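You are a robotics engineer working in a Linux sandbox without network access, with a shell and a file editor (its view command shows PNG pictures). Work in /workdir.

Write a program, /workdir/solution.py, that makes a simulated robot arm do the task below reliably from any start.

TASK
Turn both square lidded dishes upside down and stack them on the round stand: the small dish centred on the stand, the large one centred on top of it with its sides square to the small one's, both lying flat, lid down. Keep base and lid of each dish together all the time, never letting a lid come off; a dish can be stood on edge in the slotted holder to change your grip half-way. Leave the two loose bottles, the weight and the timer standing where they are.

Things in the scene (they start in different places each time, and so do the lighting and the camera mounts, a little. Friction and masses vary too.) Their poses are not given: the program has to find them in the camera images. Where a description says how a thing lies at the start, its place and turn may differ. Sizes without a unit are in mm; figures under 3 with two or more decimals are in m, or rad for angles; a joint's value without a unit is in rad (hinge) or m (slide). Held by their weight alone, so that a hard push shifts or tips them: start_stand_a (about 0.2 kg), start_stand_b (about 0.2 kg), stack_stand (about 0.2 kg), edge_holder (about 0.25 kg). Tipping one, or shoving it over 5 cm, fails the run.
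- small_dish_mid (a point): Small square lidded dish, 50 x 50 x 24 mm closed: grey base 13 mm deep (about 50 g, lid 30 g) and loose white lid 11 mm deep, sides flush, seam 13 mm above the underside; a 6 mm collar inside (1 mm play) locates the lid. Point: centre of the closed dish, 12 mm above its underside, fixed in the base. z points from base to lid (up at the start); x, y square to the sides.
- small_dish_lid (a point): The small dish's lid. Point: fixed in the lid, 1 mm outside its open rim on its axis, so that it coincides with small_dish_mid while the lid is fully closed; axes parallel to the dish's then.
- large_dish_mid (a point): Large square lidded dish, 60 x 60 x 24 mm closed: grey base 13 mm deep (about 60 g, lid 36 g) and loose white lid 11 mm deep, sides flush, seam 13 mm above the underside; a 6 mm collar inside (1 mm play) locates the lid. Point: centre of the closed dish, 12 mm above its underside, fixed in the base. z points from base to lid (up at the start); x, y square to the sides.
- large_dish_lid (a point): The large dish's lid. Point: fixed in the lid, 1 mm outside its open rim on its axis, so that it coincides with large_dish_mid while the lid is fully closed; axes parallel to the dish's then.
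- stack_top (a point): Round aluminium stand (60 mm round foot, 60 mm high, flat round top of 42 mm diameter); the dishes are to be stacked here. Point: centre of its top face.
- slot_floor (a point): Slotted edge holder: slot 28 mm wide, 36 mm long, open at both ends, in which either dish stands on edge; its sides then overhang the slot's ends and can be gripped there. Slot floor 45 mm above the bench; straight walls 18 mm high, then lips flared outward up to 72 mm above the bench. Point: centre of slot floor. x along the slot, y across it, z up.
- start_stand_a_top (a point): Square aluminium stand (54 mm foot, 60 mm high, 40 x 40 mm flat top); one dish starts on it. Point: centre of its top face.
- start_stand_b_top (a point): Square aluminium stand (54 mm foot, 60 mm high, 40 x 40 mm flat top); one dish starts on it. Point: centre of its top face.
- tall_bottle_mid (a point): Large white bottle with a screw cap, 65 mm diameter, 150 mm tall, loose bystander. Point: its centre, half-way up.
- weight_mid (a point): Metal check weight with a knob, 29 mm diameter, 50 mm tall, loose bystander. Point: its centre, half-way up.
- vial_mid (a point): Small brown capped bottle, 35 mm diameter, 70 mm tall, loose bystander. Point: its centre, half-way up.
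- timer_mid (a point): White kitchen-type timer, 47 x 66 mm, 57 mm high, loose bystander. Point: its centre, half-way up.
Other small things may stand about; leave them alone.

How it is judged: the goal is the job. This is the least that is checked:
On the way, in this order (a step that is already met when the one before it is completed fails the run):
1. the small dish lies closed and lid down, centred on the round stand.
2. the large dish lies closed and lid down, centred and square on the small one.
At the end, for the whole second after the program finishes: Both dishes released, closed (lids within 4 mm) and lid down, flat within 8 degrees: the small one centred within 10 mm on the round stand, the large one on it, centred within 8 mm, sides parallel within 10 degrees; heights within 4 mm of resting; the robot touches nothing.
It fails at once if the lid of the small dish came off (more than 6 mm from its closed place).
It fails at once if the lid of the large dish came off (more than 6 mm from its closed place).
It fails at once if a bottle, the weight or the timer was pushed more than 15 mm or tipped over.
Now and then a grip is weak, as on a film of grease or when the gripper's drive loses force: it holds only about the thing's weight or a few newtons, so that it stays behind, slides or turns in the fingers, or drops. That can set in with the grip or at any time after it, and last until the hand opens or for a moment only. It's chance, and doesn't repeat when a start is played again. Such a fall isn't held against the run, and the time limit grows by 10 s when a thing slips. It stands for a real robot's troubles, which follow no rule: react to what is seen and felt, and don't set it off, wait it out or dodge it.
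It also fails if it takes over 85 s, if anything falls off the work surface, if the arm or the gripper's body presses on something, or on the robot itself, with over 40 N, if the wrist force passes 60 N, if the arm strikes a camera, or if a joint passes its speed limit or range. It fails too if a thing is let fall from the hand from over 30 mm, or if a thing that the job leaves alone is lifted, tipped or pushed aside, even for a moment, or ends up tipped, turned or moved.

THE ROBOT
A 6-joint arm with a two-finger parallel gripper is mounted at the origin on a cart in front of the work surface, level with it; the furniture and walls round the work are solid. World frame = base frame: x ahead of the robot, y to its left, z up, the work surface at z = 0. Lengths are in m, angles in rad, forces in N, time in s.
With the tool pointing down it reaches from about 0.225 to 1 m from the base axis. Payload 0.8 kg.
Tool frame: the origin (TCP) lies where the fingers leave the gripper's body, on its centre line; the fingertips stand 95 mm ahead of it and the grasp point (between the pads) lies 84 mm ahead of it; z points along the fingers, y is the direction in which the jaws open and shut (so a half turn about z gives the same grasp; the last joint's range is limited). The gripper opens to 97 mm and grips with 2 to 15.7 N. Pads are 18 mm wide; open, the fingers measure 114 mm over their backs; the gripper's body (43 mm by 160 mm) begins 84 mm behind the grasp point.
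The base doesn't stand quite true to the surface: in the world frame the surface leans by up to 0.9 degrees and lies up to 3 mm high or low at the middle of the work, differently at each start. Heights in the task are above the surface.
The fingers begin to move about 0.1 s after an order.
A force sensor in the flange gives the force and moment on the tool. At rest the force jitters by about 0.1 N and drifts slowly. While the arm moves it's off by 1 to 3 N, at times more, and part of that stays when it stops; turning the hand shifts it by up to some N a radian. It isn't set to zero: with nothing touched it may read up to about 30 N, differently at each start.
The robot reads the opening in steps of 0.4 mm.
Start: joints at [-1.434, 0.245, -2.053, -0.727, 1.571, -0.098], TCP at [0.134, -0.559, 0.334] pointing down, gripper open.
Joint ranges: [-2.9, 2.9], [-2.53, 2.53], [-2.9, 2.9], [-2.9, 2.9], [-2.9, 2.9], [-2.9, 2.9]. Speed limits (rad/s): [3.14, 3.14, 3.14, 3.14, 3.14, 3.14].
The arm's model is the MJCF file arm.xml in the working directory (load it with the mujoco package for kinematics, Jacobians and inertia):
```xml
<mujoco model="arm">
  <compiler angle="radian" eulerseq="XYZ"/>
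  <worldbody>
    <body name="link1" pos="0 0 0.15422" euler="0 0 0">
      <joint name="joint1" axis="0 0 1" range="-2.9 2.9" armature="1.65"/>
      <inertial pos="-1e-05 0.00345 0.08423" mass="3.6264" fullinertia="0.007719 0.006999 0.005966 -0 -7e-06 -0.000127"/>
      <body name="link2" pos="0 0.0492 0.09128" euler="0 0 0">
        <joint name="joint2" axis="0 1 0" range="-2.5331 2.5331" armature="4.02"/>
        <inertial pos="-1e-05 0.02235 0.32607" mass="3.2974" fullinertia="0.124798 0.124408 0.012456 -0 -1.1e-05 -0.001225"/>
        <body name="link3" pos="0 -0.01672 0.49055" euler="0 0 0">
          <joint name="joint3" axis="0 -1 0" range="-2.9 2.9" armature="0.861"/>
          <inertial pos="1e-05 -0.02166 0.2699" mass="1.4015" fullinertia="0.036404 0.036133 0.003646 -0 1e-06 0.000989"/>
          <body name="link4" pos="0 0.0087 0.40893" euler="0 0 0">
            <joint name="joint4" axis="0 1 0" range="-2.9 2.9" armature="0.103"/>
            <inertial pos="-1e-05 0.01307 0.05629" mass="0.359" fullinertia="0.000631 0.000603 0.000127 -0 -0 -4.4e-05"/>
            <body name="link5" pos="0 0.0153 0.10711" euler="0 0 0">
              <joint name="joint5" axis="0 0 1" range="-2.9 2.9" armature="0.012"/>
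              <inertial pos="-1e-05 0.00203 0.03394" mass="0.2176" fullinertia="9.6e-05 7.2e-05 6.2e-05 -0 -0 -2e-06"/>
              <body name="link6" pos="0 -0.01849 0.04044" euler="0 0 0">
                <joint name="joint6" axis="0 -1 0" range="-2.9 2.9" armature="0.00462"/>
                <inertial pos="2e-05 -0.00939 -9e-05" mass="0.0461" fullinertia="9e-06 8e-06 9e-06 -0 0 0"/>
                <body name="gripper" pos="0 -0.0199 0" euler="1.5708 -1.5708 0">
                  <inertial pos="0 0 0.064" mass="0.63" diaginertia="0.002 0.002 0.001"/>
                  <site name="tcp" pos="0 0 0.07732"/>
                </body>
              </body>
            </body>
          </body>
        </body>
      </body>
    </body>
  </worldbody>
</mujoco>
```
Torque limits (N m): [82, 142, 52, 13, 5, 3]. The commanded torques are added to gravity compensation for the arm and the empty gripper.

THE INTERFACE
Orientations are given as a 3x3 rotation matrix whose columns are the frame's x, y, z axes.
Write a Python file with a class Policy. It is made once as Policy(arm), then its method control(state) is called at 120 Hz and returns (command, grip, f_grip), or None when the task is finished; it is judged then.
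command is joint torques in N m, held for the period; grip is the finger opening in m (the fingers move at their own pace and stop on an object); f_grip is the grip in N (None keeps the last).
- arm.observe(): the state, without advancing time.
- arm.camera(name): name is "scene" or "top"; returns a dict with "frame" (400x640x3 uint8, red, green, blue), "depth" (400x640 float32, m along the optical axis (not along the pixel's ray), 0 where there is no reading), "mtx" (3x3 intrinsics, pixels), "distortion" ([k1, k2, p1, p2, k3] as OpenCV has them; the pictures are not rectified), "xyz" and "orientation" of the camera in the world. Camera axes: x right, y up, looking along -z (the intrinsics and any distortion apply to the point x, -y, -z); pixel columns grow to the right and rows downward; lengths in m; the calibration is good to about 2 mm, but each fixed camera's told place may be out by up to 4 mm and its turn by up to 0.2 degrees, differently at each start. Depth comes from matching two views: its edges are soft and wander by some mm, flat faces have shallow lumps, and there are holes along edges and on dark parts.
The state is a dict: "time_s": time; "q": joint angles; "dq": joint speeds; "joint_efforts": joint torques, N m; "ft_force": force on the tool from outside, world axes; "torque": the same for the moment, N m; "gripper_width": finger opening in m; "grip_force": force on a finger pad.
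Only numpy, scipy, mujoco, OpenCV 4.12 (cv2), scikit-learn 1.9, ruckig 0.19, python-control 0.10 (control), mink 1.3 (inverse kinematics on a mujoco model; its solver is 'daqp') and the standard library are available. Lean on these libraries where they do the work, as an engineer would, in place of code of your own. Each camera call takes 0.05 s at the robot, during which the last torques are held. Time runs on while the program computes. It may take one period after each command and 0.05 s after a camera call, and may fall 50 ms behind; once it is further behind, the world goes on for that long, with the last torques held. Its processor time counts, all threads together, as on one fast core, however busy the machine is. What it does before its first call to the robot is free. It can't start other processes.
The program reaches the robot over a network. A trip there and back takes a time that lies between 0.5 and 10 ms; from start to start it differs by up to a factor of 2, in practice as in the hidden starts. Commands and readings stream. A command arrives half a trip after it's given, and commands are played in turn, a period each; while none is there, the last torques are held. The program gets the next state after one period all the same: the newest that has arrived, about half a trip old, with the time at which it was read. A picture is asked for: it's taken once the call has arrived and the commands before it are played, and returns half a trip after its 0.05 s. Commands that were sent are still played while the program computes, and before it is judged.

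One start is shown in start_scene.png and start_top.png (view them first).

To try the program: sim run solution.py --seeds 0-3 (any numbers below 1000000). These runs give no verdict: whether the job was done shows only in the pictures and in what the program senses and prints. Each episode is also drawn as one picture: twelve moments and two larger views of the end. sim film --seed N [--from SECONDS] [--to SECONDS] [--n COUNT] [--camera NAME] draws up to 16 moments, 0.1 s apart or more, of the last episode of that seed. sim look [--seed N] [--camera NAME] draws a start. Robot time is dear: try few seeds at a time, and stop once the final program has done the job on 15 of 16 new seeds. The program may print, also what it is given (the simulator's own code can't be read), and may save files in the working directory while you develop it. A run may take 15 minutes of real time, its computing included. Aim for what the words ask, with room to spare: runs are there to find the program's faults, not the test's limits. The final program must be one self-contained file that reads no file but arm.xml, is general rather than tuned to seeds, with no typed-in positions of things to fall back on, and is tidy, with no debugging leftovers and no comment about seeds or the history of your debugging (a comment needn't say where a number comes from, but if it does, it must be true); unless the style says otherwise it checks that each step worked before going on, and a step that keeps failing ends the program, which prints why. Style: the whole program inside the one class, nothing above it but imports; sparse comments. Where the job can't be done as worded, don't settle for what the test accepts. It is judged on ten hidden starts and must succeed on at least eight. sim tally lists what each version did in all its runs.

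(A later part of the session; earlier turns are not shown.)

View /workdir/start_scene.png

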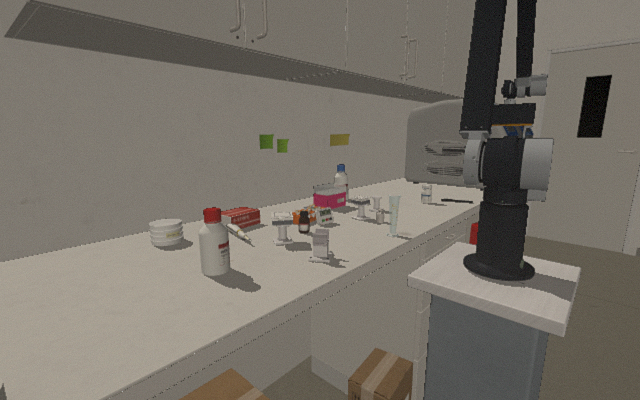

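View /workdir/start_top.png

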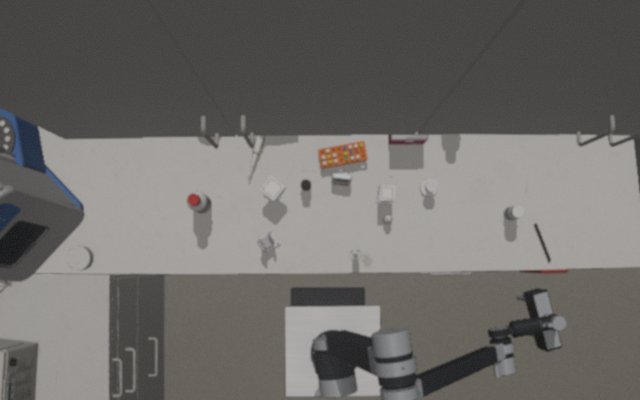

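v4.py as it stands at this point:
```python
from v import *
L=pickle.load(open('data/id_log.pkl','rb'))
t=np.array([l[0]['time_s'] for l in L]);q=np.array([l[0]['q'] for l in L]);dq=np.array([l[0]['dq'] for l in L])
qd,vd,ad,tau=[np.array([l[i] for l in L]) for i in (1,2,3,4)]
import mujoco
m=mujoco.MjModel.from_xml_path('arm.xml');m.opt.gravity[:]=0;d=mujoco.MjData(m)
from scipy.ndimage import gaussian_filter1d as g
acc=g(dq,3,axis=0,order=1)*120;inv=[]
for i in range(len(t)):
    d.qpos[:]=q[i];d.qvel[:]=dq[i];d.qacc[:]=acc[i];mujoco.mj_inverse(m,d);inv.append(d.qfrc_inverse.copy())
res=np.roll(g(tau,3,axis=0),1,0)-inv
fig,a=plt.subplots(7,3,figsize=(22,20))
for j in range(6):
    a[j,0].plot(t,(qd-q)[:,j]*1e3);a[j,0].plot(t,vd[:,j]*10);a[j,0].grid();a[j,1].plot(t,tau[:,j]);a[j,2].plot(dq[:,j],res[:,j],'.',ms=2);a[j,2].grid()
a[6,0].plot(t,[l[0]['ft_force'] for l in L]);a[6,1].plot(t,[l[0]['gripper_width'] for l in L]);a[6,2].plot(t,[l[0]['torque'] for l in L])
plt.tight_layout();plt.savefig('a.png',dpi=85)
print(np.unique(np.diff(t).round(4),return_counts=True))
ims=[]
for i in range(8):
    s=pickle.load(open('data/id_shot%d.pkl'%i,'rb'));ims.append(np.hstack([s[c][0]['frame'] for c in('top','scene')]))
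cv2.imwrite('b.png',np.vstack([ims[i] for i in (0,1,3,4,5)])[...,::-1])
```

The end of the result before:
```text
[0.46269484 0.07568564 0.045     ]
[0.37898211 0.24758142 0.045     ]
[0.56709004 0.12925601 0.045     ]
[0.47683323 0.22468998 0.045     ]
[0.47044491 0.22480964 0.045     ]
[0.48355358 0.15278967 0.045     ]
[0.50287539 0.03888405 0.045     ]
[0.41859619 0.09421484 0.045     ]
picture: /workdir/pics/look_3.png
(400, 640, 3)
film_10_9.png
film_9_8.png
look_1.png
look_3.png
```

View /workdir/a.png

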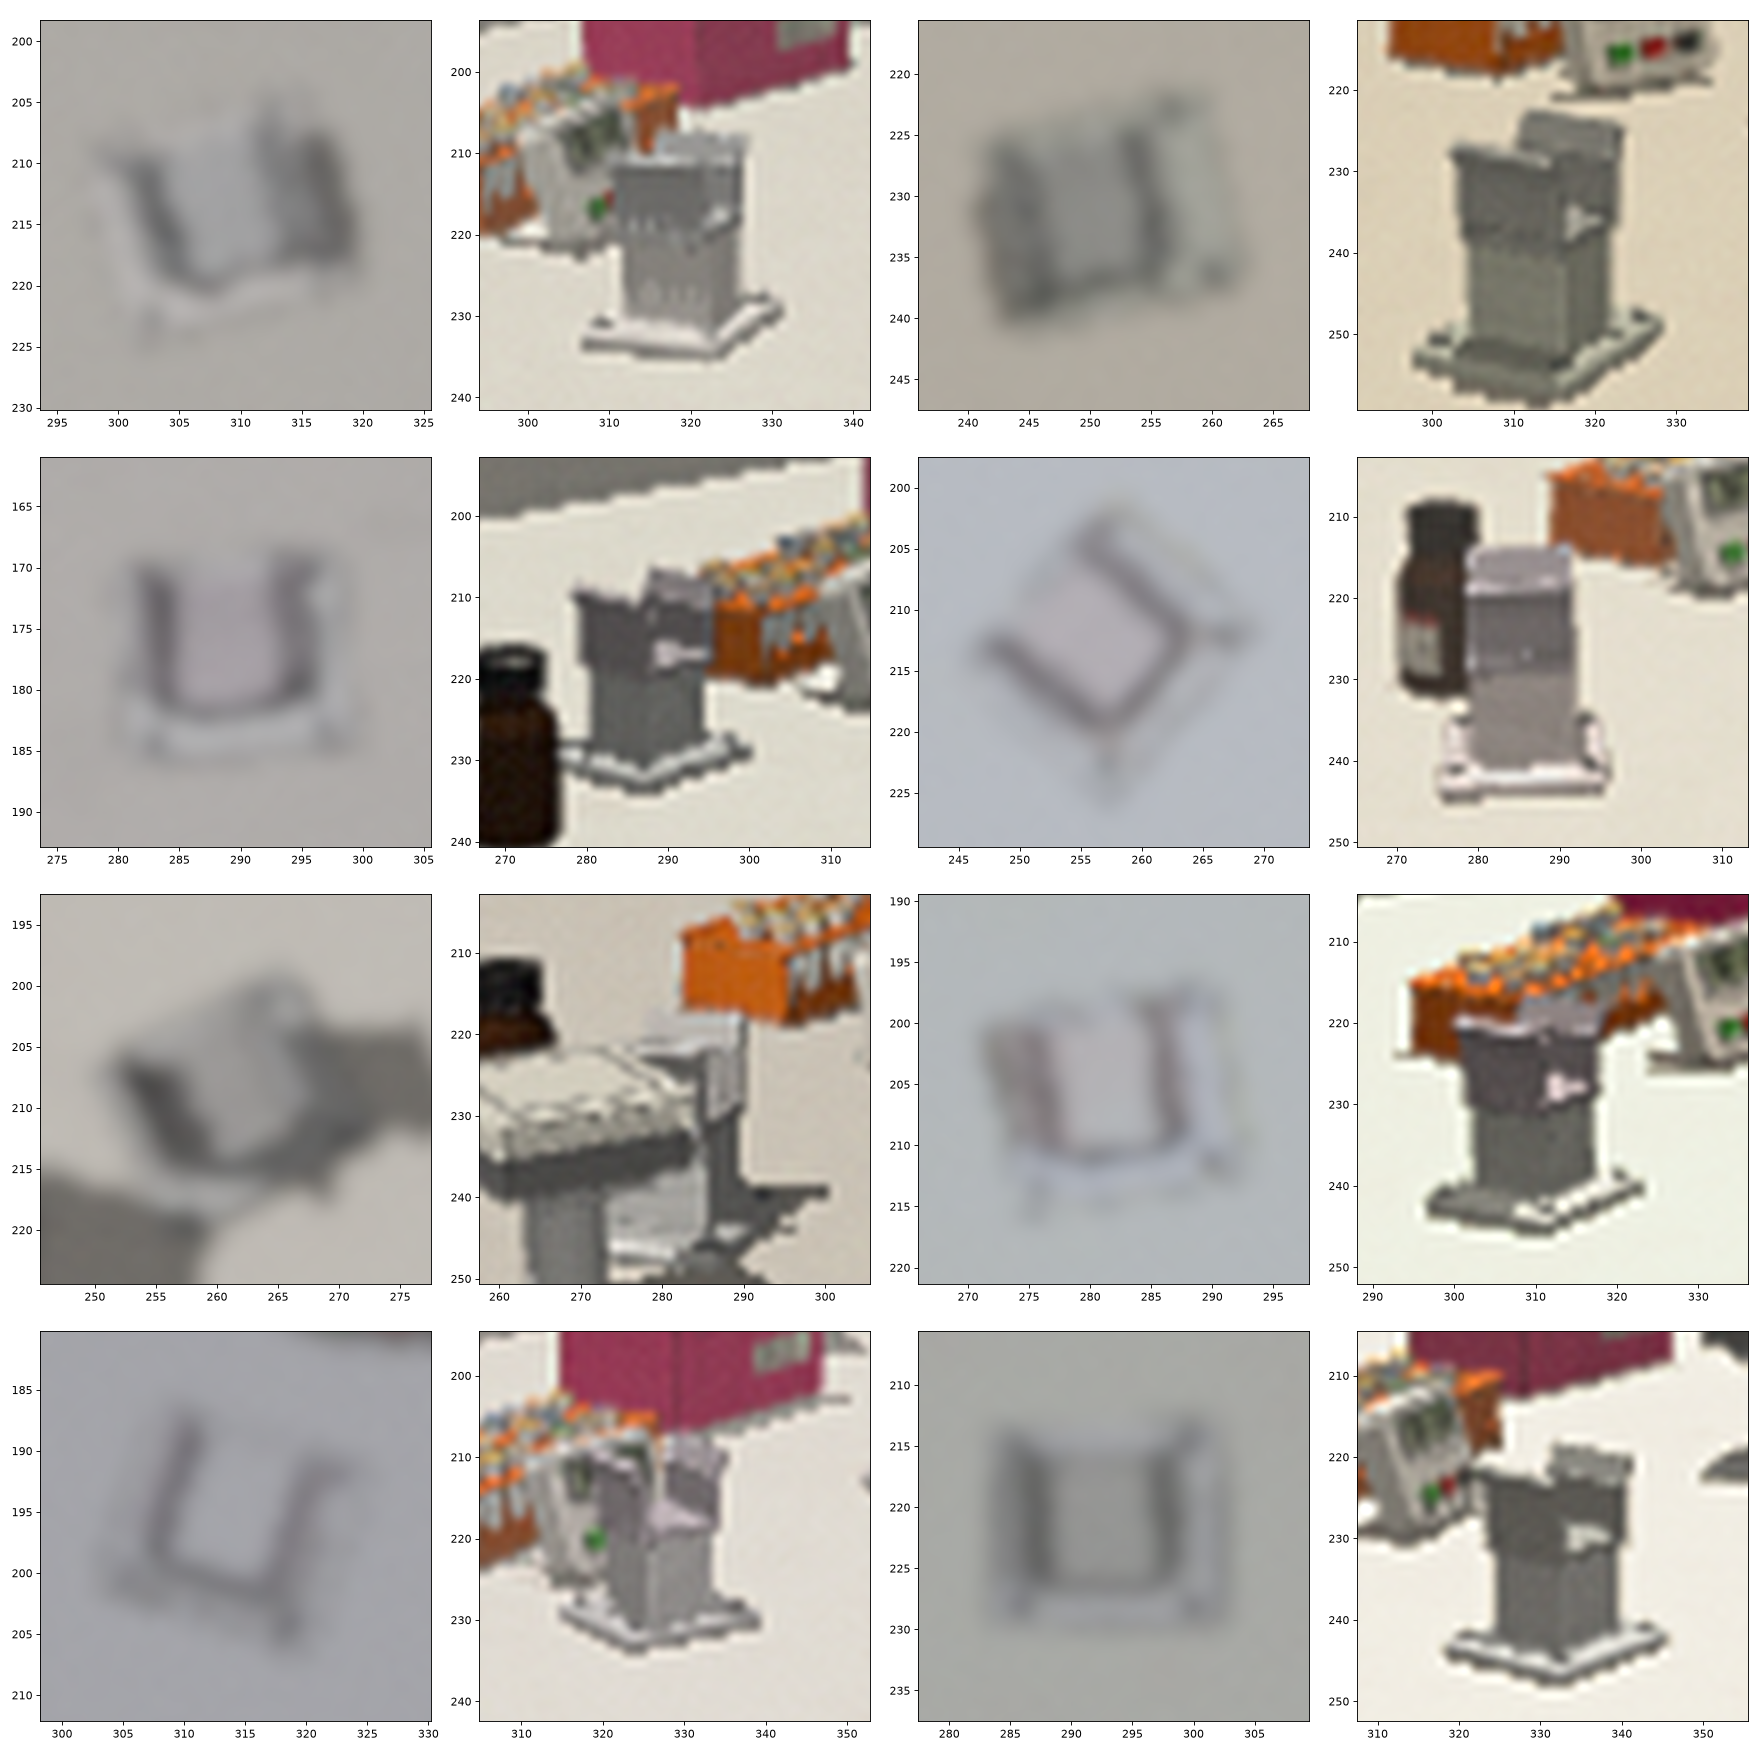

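```bash
cd /workdir; cat > tune.py <<'E'
import numpy as np, mujoco, pickle
L=pickle.load(open('data/id_log.pkl','rb'))
FC=np.array([4.6,9.9,3.6,.83,.31,.23]);FV=np.array([4,8,2.3,.35,.3,.18])
qd,vd,ad=[np.array([l[i] for l in L]) for i in (1,2,3)]
def run(ctl,scale,delay,load=0):
    m=mujoco.MjModel.from_xml_path('arm.xml');m.opt.gravity[:]=0;m.opt.timestep=1/960;m.opt.integrator=3
    m.dof_damping[:]=FV*scale;m.dof_solimp[:,:2]=.9999;m.dof_solref[:,0]=.0025;m.dof_frictionloss[:]=FC;m.opt.noslip_iterations=5
    d=mujoco.MjData(m);d.qpos[:]=qd[0];buf=[np.zeros(6)]*delay;E=[];P=[];rng=np.random.default_rng(0);T=[]
    d.xfrc_applied[-1,2]=-load
    m2=mujoco.MjModel.from_xml_path('arm.xml');m2.opt.gravity[:]=0;d2=mujoco.MjData(m2);M=np.zeros((6,6));J=np.zeros((3,6))
    for i in range(len(qd)):
        q=d.qpos+rng.normal(0,1.5e-5,6);v=d.qvel+rng.normal(0,5e-4,6)
        d2.qpos[:]=q;d2.qvel[:]=vd[i];mujoco.mj_forward(m2,d2);mujoco.mj_fullM(m2,d2,M)
        mujoco.mj_jac(m2,d2,J,None,d2.site_xpos[0]+.084*d2.site_xmat[0].reshape(3,3)[:,2],7)
        k=min(i+2,len(qd)-1)
        tau=ctl(M,qd[i]-q,vd[i]-v,vd[k],ad[k])+d2.qfrc_bias;E.append(qd[i]-q);P.append(J@E[-1]);T.append(tau)
        for k in range(8):
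            buf.append(tau);d.qfrc_applied[:]=buf.pop(0)
            m.dof_frictionloss[:]=FC*scale*(1+.15*np.exp(-(d.qvel/.01)**2));mujoco.mj_step(m,d)
    return np.array(E),np.array(P),np.array(T)
class C:
    def __init__(s):s.I=np.zeros(6);s.fc=FC.copy()
    def __call__(s,M,e,de,v,a):
        KP=np.array([0,0,0,25,14,6.]);KD=np.array([0,0,0,.3,.1,0.])
        fb=M@(400*e+30*de)+KP*e+KD*de
        EPS=np.array([2,1.5,3,6,10,20])*1e-4
        moving=np.tanh(v/.004)
        dirn=np.clip(moving+(1-abs(moving)*.7)*e/EPS*.5,-1,1)
        s.fc=np.clip(s.fc+3/120*fb*moving*(abs(v)>.01),.5*FC,1.6*FC)
        s.I=np.clip(s.I+4/120*fb*(1-.5*abs(moving))*np.where(abs(moving)>.5,1,abs(e)>EPS),-.5*FC,.5*FC)
        return M@a+fb+s.fc*dirn+FV*v+s.I
if __name__=='__main__':
    import matplotlib; matplotlib.use('Agg'); import matplotlib.pyplot as plt
    fig,a=plt.subplots(6,3,figsize=(22,16))
    for r,(sc,dl,ld) in enumerate(((1,4,0),(1,16,0),(.7,16,0),(1.3,16,0),(1.3,4,1),(.7,20,1))):
        E,P,T=run(C(),sc,dl,ld);a[r,0].plot(E*1e3);a[r,1].plot(P*1e3);a[r,2].plot(T/FC);a[r,1].grid()
    plt.tight_layout();plt.savefig('a.png',dpi=80)
E
python tune.py
```

View /workdir/a.png

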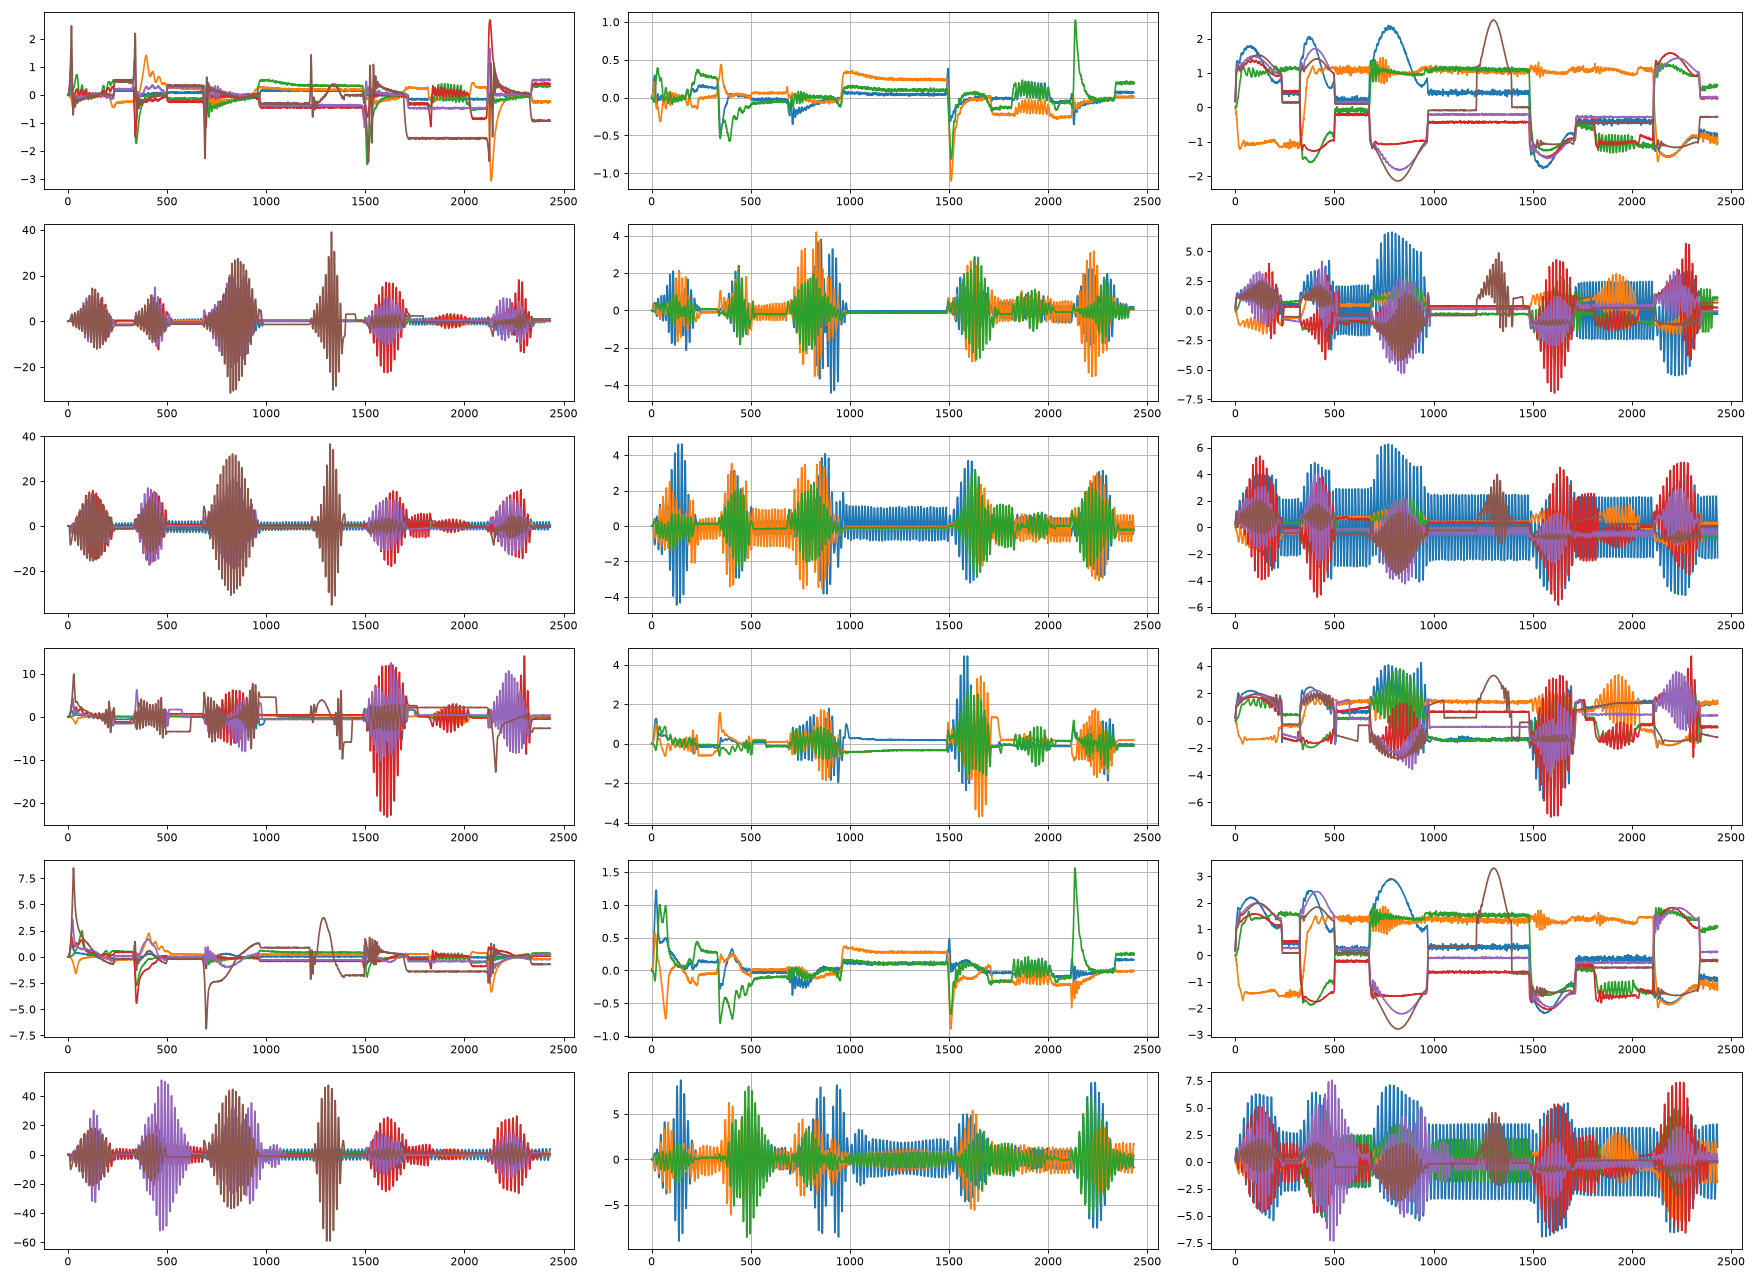

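```bash
cd /workdir; cat > tune2.py <<'E'
from tune import *
import tune
from multiprocessing import Pool
class C:
    def __init__(s,p):s.I=np.zeros(6);s.fc=FC.copy();s.p=p
    def __call__(s,M,e,de,v,a):
        kp,kd,w,ka,ki,v0,push,leak=s.p
        KP=np.array([0,0,0,10,8,4.])*w
        fb=M@(kp*e+kd*de)+KP*e
        EPS=np.array([3,2,3,8,12,25])*1e-4
        mv=np.tanh(v/v0)
        stuck=np.exp(-((v-de)/.004)**2)
        dirn=np.clip(mv+push*stuck*np.clip(e/EPS,-2,2),-1.1,1.1)
        s.fc=np.clip(s.fc+ka/120*fb*mv*(abs(v)>.01),.5*FC,1.6*FC)
        s.I=np.clip(s.I*(1-leak/120)+ki/120*fb,-.5*FC,.5*FC)
        return M@a+fb+s.fc*dirn+FV*v+s.I
cases=((1,4,0),(1,14,0),(.75,14,0),(1.25,14,1),(1.25,4,1),(.75,4,1))
def cost(p):
    c=0
    for sc,dl,ld in cases:
        E,P,T=run(C(p),sc,dl,ld);w=1+4*(abs(vd).max(1)<.12);w[:400]=.3
        c+=np.sqrt(np.average((P**2).sum(1)+(E[:,5]*.05)**2,weights=w))*1e3+3*np.abs(np.diff(T/FC,axis=0)).mean()
    return c/len(cases)
if __name__=='__main__':
    eff=np.array([l[0]['joint_efforts'][0] for l in L]);tau=np.array([l[4][0] for l in L])
    print([round(np.std(eff[10:]-np.roll(tau,k)[10:]),4) for k in range(5)])
    p=np.array([350,28,1,2,3,.004,.3,.5]);rng=np.random.default_rng(0);best=cost(p);print(best)
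    with Pool(4) as pool:
        for it in range(14):
            ps=p*np.exp(rng.normal(0,.25,(12,8))*[.6,.4,1,1.5,1.5,2,1.5,2]);cs=pool.map(cost,ps)
            if min(cs)<best:best=min(cs);p=ps[np.argmin(cs)]
    print(best,p.round(4))
    import matplotlib; matplotlib.use('Agg'); import matplotlib.pyplot as plt
    fig,a=plt.subplots(7,3,figsize=(22,16))
    for r,(sc,dl,ld) in enumerate(cases+((1,19,0),)):
        E,P,T=run(C(p),sc,dl,ld);a[r,0].plot(E*1e3);a[r,1].plot(P*1e3);a[r,2].plot(T/FC);a[r,1].grid()
    plt.tight_layout();plt.savefig('a.png',dpi=80)
E
time OMP_NUM_THREADS=1 python tune2.py
```

View /workdir/a.png

```text
[np.float64(0.1948), np.float64(0.1686), np.float64(0.1897), np.float64(0.2355), np.float64(0.2978)]
0.4007903864804708
0.22107661606253456 [8.214749e+02 3.886260e+01 2.308300e+00 4.157900e+00 7.365000e-01
 1.000000e-04 3.870000e-01 2.309000e-01]

real	1m36.372s
user	5m48.402s
sys	0m0.376s
```

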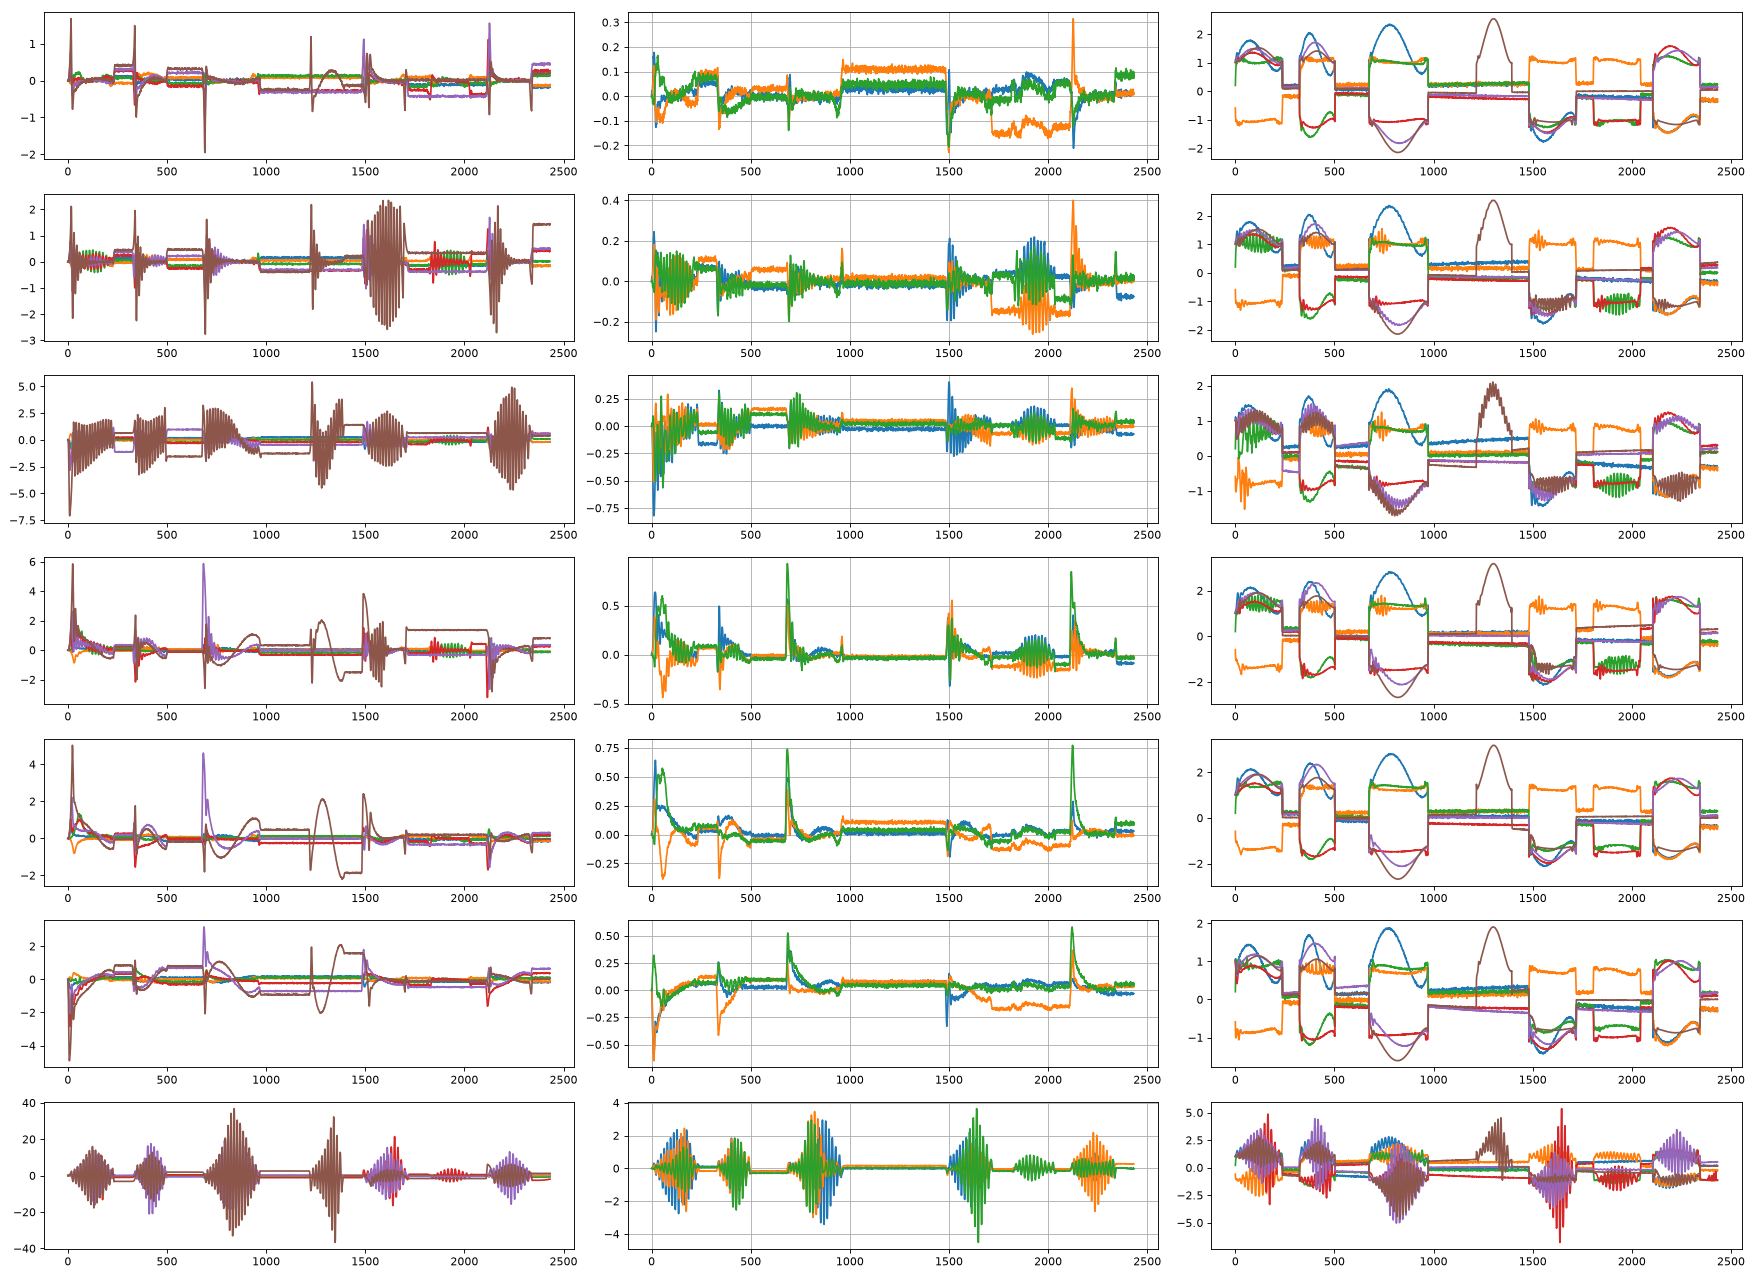

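```bash
cd /workdir; mkdir -p parts; cat > parts/0_head.py <<'E'
import itertools

import cv2
import mujoco
import numpy as np
import ruckig
from scipy import ndimage
from scipy.interpolate import CubicSpline
from scipy.optimize import least_squares, linear_sum_assignment
from scipy.spatial.transform import Rotation


class Policy:
    """Turns each dish over in two quarter turns, with a new grip in the edge holder."""

    class Failure(Exception):
        pass

    DT = 1 / 120
    UP = np.array([0.0, 0.0, 1.0])
    REACH, TIP = 0.084, 0.095
    OPEN, GRIP_FORCE = 0.097, 15.7
    SIDE = {"small": 0.050, "large": 0.060}
    THICK, STAND, SLOT_FLOOR, SLOT_LIP = 0.024, 0.060, 0.045, 0.072
    COULOMB = np.array([4.6, 9.9, 3.6, 0.83, 0.31, 0.23])
    VISCOUS = np.array([4.0, 8.0, 2.3, 0.35, 0.30, 0.18])
    WRIST_STIFFNESS = np.array([0, 0, 0, 12.0, 10.0, 4.5])
    STICK_BAND = np.array([3, 2, 3, 8, 12, 25]) * 1e-4
    TORQUE_LIMIT = np.array([82, 142, 52, 13, 5, 3.0])

    def __init__(self, arm):
        cv2.setNumThreads(1)
        self.arm = arm
        self.model = mujoco.MjModel.from_xml_path("arm.xml")
        self.model.opt.gravity[:] = 0
        self.data = mujoco.MjData(self.model)
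        self.friction = self.COULOMB.copy()
        self.integral = np.zeros(6)
        self.state = self.q_ref = None
        self.v_ref, self.a_ref = np.zeros(6), np.zeros(6)
        self.opening = self.OPEN
        self.forces = []
        self.steps = self.job()

    def control(self, state):
        self.state = state
        if self.q_ref is None:
            self.q_ref = np.array(state["q"])
        self.forces.append(state["ft_force"][2])
        try:
            next(self.steps)
        except StopIteration:
            return None
        except self.Failure as why:
            print(f"stopped at {state['time_s']:.1f} s: {why}")
            return None
        return self.servo(), self.opening, self.GRIP_FORCE

E
cat > parts/1_motion.py <<'E'
    # Kinematics and motion. Tool positions are those of the grasp point.

    def servo(self):
        q, dq = self.state["q"], self.state["dq"]
        self.data.qpos[:], self.data.qvel[:] = q, self.v_ref
        mujoco.mj_forward(self.model, self.data)
        inertia = np.zeros((6, 6))
        mujoco.mj_fullM(self.model, self.data, inertia)
        error = self.q_ref - q
        feedback = inertia @ (500 * error + 33 * (self.v_ref - dq)) + self.WRIST_STIFFNESS * error
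        # Dry friction is fed forward, learnt while moving, and nudged past when a joint sticks.
        moving = np.tanh((self.v_ref + 2 * self.DT * self.a_ref) / 5e-4)
        nudge = 0.38 * np.exp(-(dq / 0.004) ** 2) * np.clip(error / self.STICK_BAND, -2, 2)
        self.friction += 4 * self.DT * feedback * moving * (abs(self.v_ref) > 0.01)
        self.friction = np.clip(self.friction, 0.5 * self.COULOMB, 1.6 * self.COULOMB)
        self.integral += self.DT * (0.8 * feedback - 0.25 * self.integral)
        self.integral = np.clip(self.integral, -0.4 * self.COULOMB, 0.4 * self.COULOMB)
        torque = (inertia @ self.a_ref + self.data.qfrc_bias + feedback + self.integral
                  + self.friction * np.clip(moving + nudge, -1.1, 1.1) + self.VISCOUS * self.v_ref)
        return np.clip(torque, -self.TORQUE_LIMIT, self.TORQUE_LIMIT)

    def tool_pose(self, q=None):
        self.data.qpos[:] = self.state["q"] if q is None else q
        mujoco.mj_kinematics(self.model, self.data)
        rot = self.data.site_xmat[0].reshape(3, 3).copy()
        return self.data.site_xpos[0] + self.REACH * rot[:, 2], rot

    def inverse(self, pos, rot):
        """Elbow-up joint angles, one row per pose; NaN where out of reach."""
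        link = self.model.body_pos
        pos, rot = np.reshape(pos, (-1, 3)), np.reshape(rot, (-1, 3, 3))
        rot = np.broadcast_to(rot, (len(pos), 3, 3))
        axis = rot[:, :, 2]
        wrist = pos - axis * (self.REACH + self.model.site_pos[0, 2] - link[6, 1] - link[7, 1])
        sideways, upper, fore = link[2:6, 1].sum(), link[3, 2], link[4, 2]
        hand = link[5, 2] + link[6, 2]
        with np.errstate(invalid="ignore"):
            radius = np.sqrt(wrist[:, 0] ** 2 + wrist[:, 1] ** 2 - sideways ** 2)
            q1 = np.arctan2(wrist[:, 1], wrist[:, 0]) - np.arctan2(sideways, radius)
            pitch = np.arctan2(-axis[:, 2], axis[:, 0] * np.cos(q1) + axis[:, 1] * np.sin(q1))
            q5 = np.arccos(axis[:, 0] * np.sin(q1) - axis[:, 1] * np.cos(q1))
            out = radius - hand * np.sin(pitch)
            up = wrist[:, 2] - link[1, 2] - link[2, 2] - hand * np.cos(pitch)
            elbow = np.arccos((out ** 2 + up ** 2 - upper ** 2 - fore ** 2) / (2 * upper * fore))
        q2 = np.arctan2(out, up) - np.arctan2(fore * np.sin(elbow), upper + fore * np.cos(elbow))
        link5 = Rotation.from_euler("ZYZ", np.nan_to_num(np.c_[q1, pitch, q5])).as_matrix()
        tool_x = np.einsum("nij,ni->nj", link5, rot[:, :, 0])
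        q6 = np.arctan2(-tool_x[:, 0], tool_x[:, 2])
        return np.c_[q1, q2, -elbow, pitch - q2 - elbow, q5, q6]

    def straight_path(self, q, target):
        pos, rot = self.tool_pose(q)
        return self.inverse(np.linspace(pos, target, 8), rot)

    def swing_path(self, q_from, q_to):
        """The grasp point runs straight while the hand turns as the joints would turn it."""
        blend = np.linspace(q_from, q_to, 17)
        pos, rot = zip(*map(self.tool_pose, blend))
        path = self.inverse(np.linspace(pos[0], pos[-1], len(blend)), np.array(rot))
        path[:, 5] += 2 * np.pi * np.round((blend[:, 5] - path[:, 5]) / (2 * np.pi))
        return path

    def follow(self, path, speed=0.6, accel=2.0, until=None):
        """Runs along a joint path; returns whether `until` cut the run short."""
        if abs(path - path[0]).max() < 1e-4:
            return False
        curve = CubicSpline(np.linspace(0, 1, len(path)), path)
        turn = abs(curve(curve.x, 1)).max()
        length = np.linalg.norm(self.tool_pose(path[-1])[0] - self.tool_pose(path[0])[0]) + 1e-6
        limits = ruckig.InputParameter(1)
        limits.target_position = [1.0]
        limits.max_velocity = [min(1.7 / turn, speed / length)]
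        limits.max_acceleration = [min(2.5 * accel / turn, accel / length)]
        limits.max_jerk = [7 * limits.max_acceleration[0]]
        timing = ruckig.Trajectory(1)
        ruckig.Ruckig(1).calculate(limits, timing)
        stopped = False
        for t in np.arange(self.DT, timing.duration + self.DT, self.DT):
            (s,), (ds,), (dds,) = timing.at_time(min(t, timing.duration))
            self.q_ref, self.v_ref = curve(s), curve(s, 1) * ds
            self.a_ref = curve(s, 2) * ds ** 2 + curve(s, 1) * dds
            yield
            if until and until():
                self.q_ref, stopped = np.array(self.state["q"]), True
                break
        self.v_ref, self.a_ref = np.zeros(6), np.zeros(6)
        return stopped

    def go_straight(self, target, **limits):
        return (yield from self.follow(self.straight_path(self.q_ref, target), **limits))

    def wait(self, seconds):
        for _ in range(round(seconds / self.DT)):
            yield

    def snapshot(self, name, count):
        """The mean of several pictures; the depth is NaN where too few had a reading."""
        shots = [self.arm.camera(name) for _ in range(count)]
        depth = np.array([shot["depth"] for shot in shots])
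        readings = np.count_nonzero(depth, axis=0)
        view = dict(shots[0], name=name)
        view["frame"] = sum(shot["frame"].astype(np.float32) for shot in shots) / count
        view["depth"] = np.where(readings > count // 5, depth.sum(0) / np.maximum(readings, 1), np.nan)
        view["readings"] = readings / count
        return view

    def tool_frame(self, lean, tilt):
        """The hand leans `tilt` from upright towards the level direction `lean`, jaws level."""
        z = -np.cos(tilt) * self.UP - np.sin(tilt) * lean
        y = np.cross(self.UP, lean)
        return np.c_[np.cross(y, z), y, z]

    @staticmethod
    def heading(angle):
        return np.array([np.cos(angle), np.sin(angle), 0.0])

E
cat > cap2_job.py <<'E'
    def job(self):
        import pickle
        out={'top':self.snapshot('top',20),'scene':self.snapshot('scene',8),'cal':[]}
        log=[]
        def g():
            for bearing,turn in ((-.62,.75),(0,.75),(.62,-.75)):
                rot=self.tool_frame(-self.heading(bearing+turn),.95)
                qs=[self.inverse(.55*self.heading(bearing)+.23*self.UP,rot*f)[0] for f in (1,[-1,-1,1])]
                q=min(qs,key=lambda q:abs(q[5]-self.q_ref[5]))
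                yield from self.follow(self.swing_path(self.q_ref,q))
                yield from self.wait(.1)
                out['cal'].append((self.state['q'],self.snapshot('top',1),self.snapshot('scene',1)))
                yield
            yield from self.go_straight(self.tool_pose()[0]-.02*self.UP,speed=.015)
            yield from self.wait(.3)
        for _ in g():
            log.append((self.state,self.q_ref.copy(),self.friction.copy())); yield
        out['log']=log
        print(self.friction.round(2))
        pickle.dump(out,open('/workdir/data/c_%.4f.pkl'%out['top']['xyz'][0],'wb'));print('%.4f'%out['top']['xyz'][0])
E
cat parts/0_head.py parts/1_motion.py cap2_job.py > cap2.py
python - <<'E'
import cap2,numpy as np
class A:
    def camera(s,c):return dict(depth=np.ones((2,2)),frame=np.ones((2,2,3)),xyz=[0,0,0])
p=cap2.Policy(A());st={'q':np.array([-1.434,0.245,-2.053,-0.727,1.571,-0.098]),'dq':np.zeros(6),'ft_force':[0,0,0]}
print(p.inverse(*p.tool_pose(st['q']))-st['q'])
i=0
while p.control(st) is not None:
    st=dict(st,q=p.q_ref,dq=p.v_ref);i+=1
    if i%40==0:print(i/120,p.q_ref.round(2),p.tool_pose()[0].round(3),p.data.xpos[4].round(3))
E
rm data/c_0.0000.pkl
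```

```text
[[-2.45336530e-07 -8.11572359e-08  6.07365385e-08  5.01329398e-07
   3.65553175e-06  3.42779472e-06]]
0.3333333333333333 [-1.39  0.21 -2.15 -0.85  1.68 -0.21] [ 0.171 -0.53   0.247] [ 0.109 -0.379  0.437]
0.6666666666666666 [-1.24  0.22 -2.38 -1.29  2.01 -0.55] [ 0.295 -0.436  0.24 ] [ 0.141 -0.288  0.377]
1.0 [-1.05  0.44 -2.46 -1.81  2.32 -0.83] [ 0.416 -0.344  0.232] [ 0.187 -0.246  0.295]
1.3333333333333333 [-1.    0.51 -2.45 -1.93  2.4  -0.89] [ 0.448 -0.32   0.23 ] [ 0.205 -0.242  0.27 ]
1.6666666666666667 [-0.94  0.5  -2.47 -1.93  2.4  -0.9 ] [ 0.458 -0.288  0.23 ] [ 0.212 -0.224  0.272]
2.0 [-0.61  0.49 -2.51 -1.95  2.41 -0.91] [ 0.514 -0.113  0.23 ] [ 0.261 -0.134  0.273]
2.3333333333333335 [-0.38  0.51 -2.45 -1.93  2.4  -0.89] [ 0.55  -0.001  0.23 ] [ 0.307 -0.079  0.27 ]
2.6666666666666665 [-0.37  0.51 -2.45 -1.92  2.38 -0.88] [0.549 0.003 0.23 ] [ 0.307 -0.075  0.272]
3.0 [-0.13  0.4  -2.5  -1.91  2.04 -0.54] [0.525 0.077 0.23 ] [0.293 0.    0.299]
3.3333333333333335 [ 0.3   0.4  -2.51 -2.    1.49  0.02] [0.489 0.19  0.23 ] [0.261 0.12  0.298]
3.6666666666666665 [ 0.67  0.55 -2.44 -2.13  1.    0.51] [0.455 0.295 0.23 ] [0.224 0.23  0.261]
4.0 [ 0.74  0.59 -2.41 -2.16  0.9   0.61] [0.448 0.32  0.23 ] [0.216 0.255 0.248]
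4.333333333333333 [ 0.74  0.6  -2.41 -2.17  0.9   0.61] [0.448 0.32  0.227] [0.216 0.255 0.244]
4.666666666666667 [ 0.74  0.62 -2.41 -2.19  0.9   0.61] [0.448 0.32  0.222] [0.216 0.255 0.239]
5.0 [ 0.74  0.63 -2.41 -2.2   0.9   0.61] [0.448 0.32  0.217] [0.216 0.255 0.234]
5.333333333333333 [ 0.74  0.65 -2.41 -2.22  0.9   0.61] [0.448 0.32  0.212] [0.216 0.255 0.229]
5.666666666666667 [ 0.74  0.65 -2.41 -2.22  0.9   0.61] [0.448 0.32  0.21 ] [0.216 0.255 0.228]
[ 7.24 15.84  5.74  1.33  0.5   0.37]
0.0000
```

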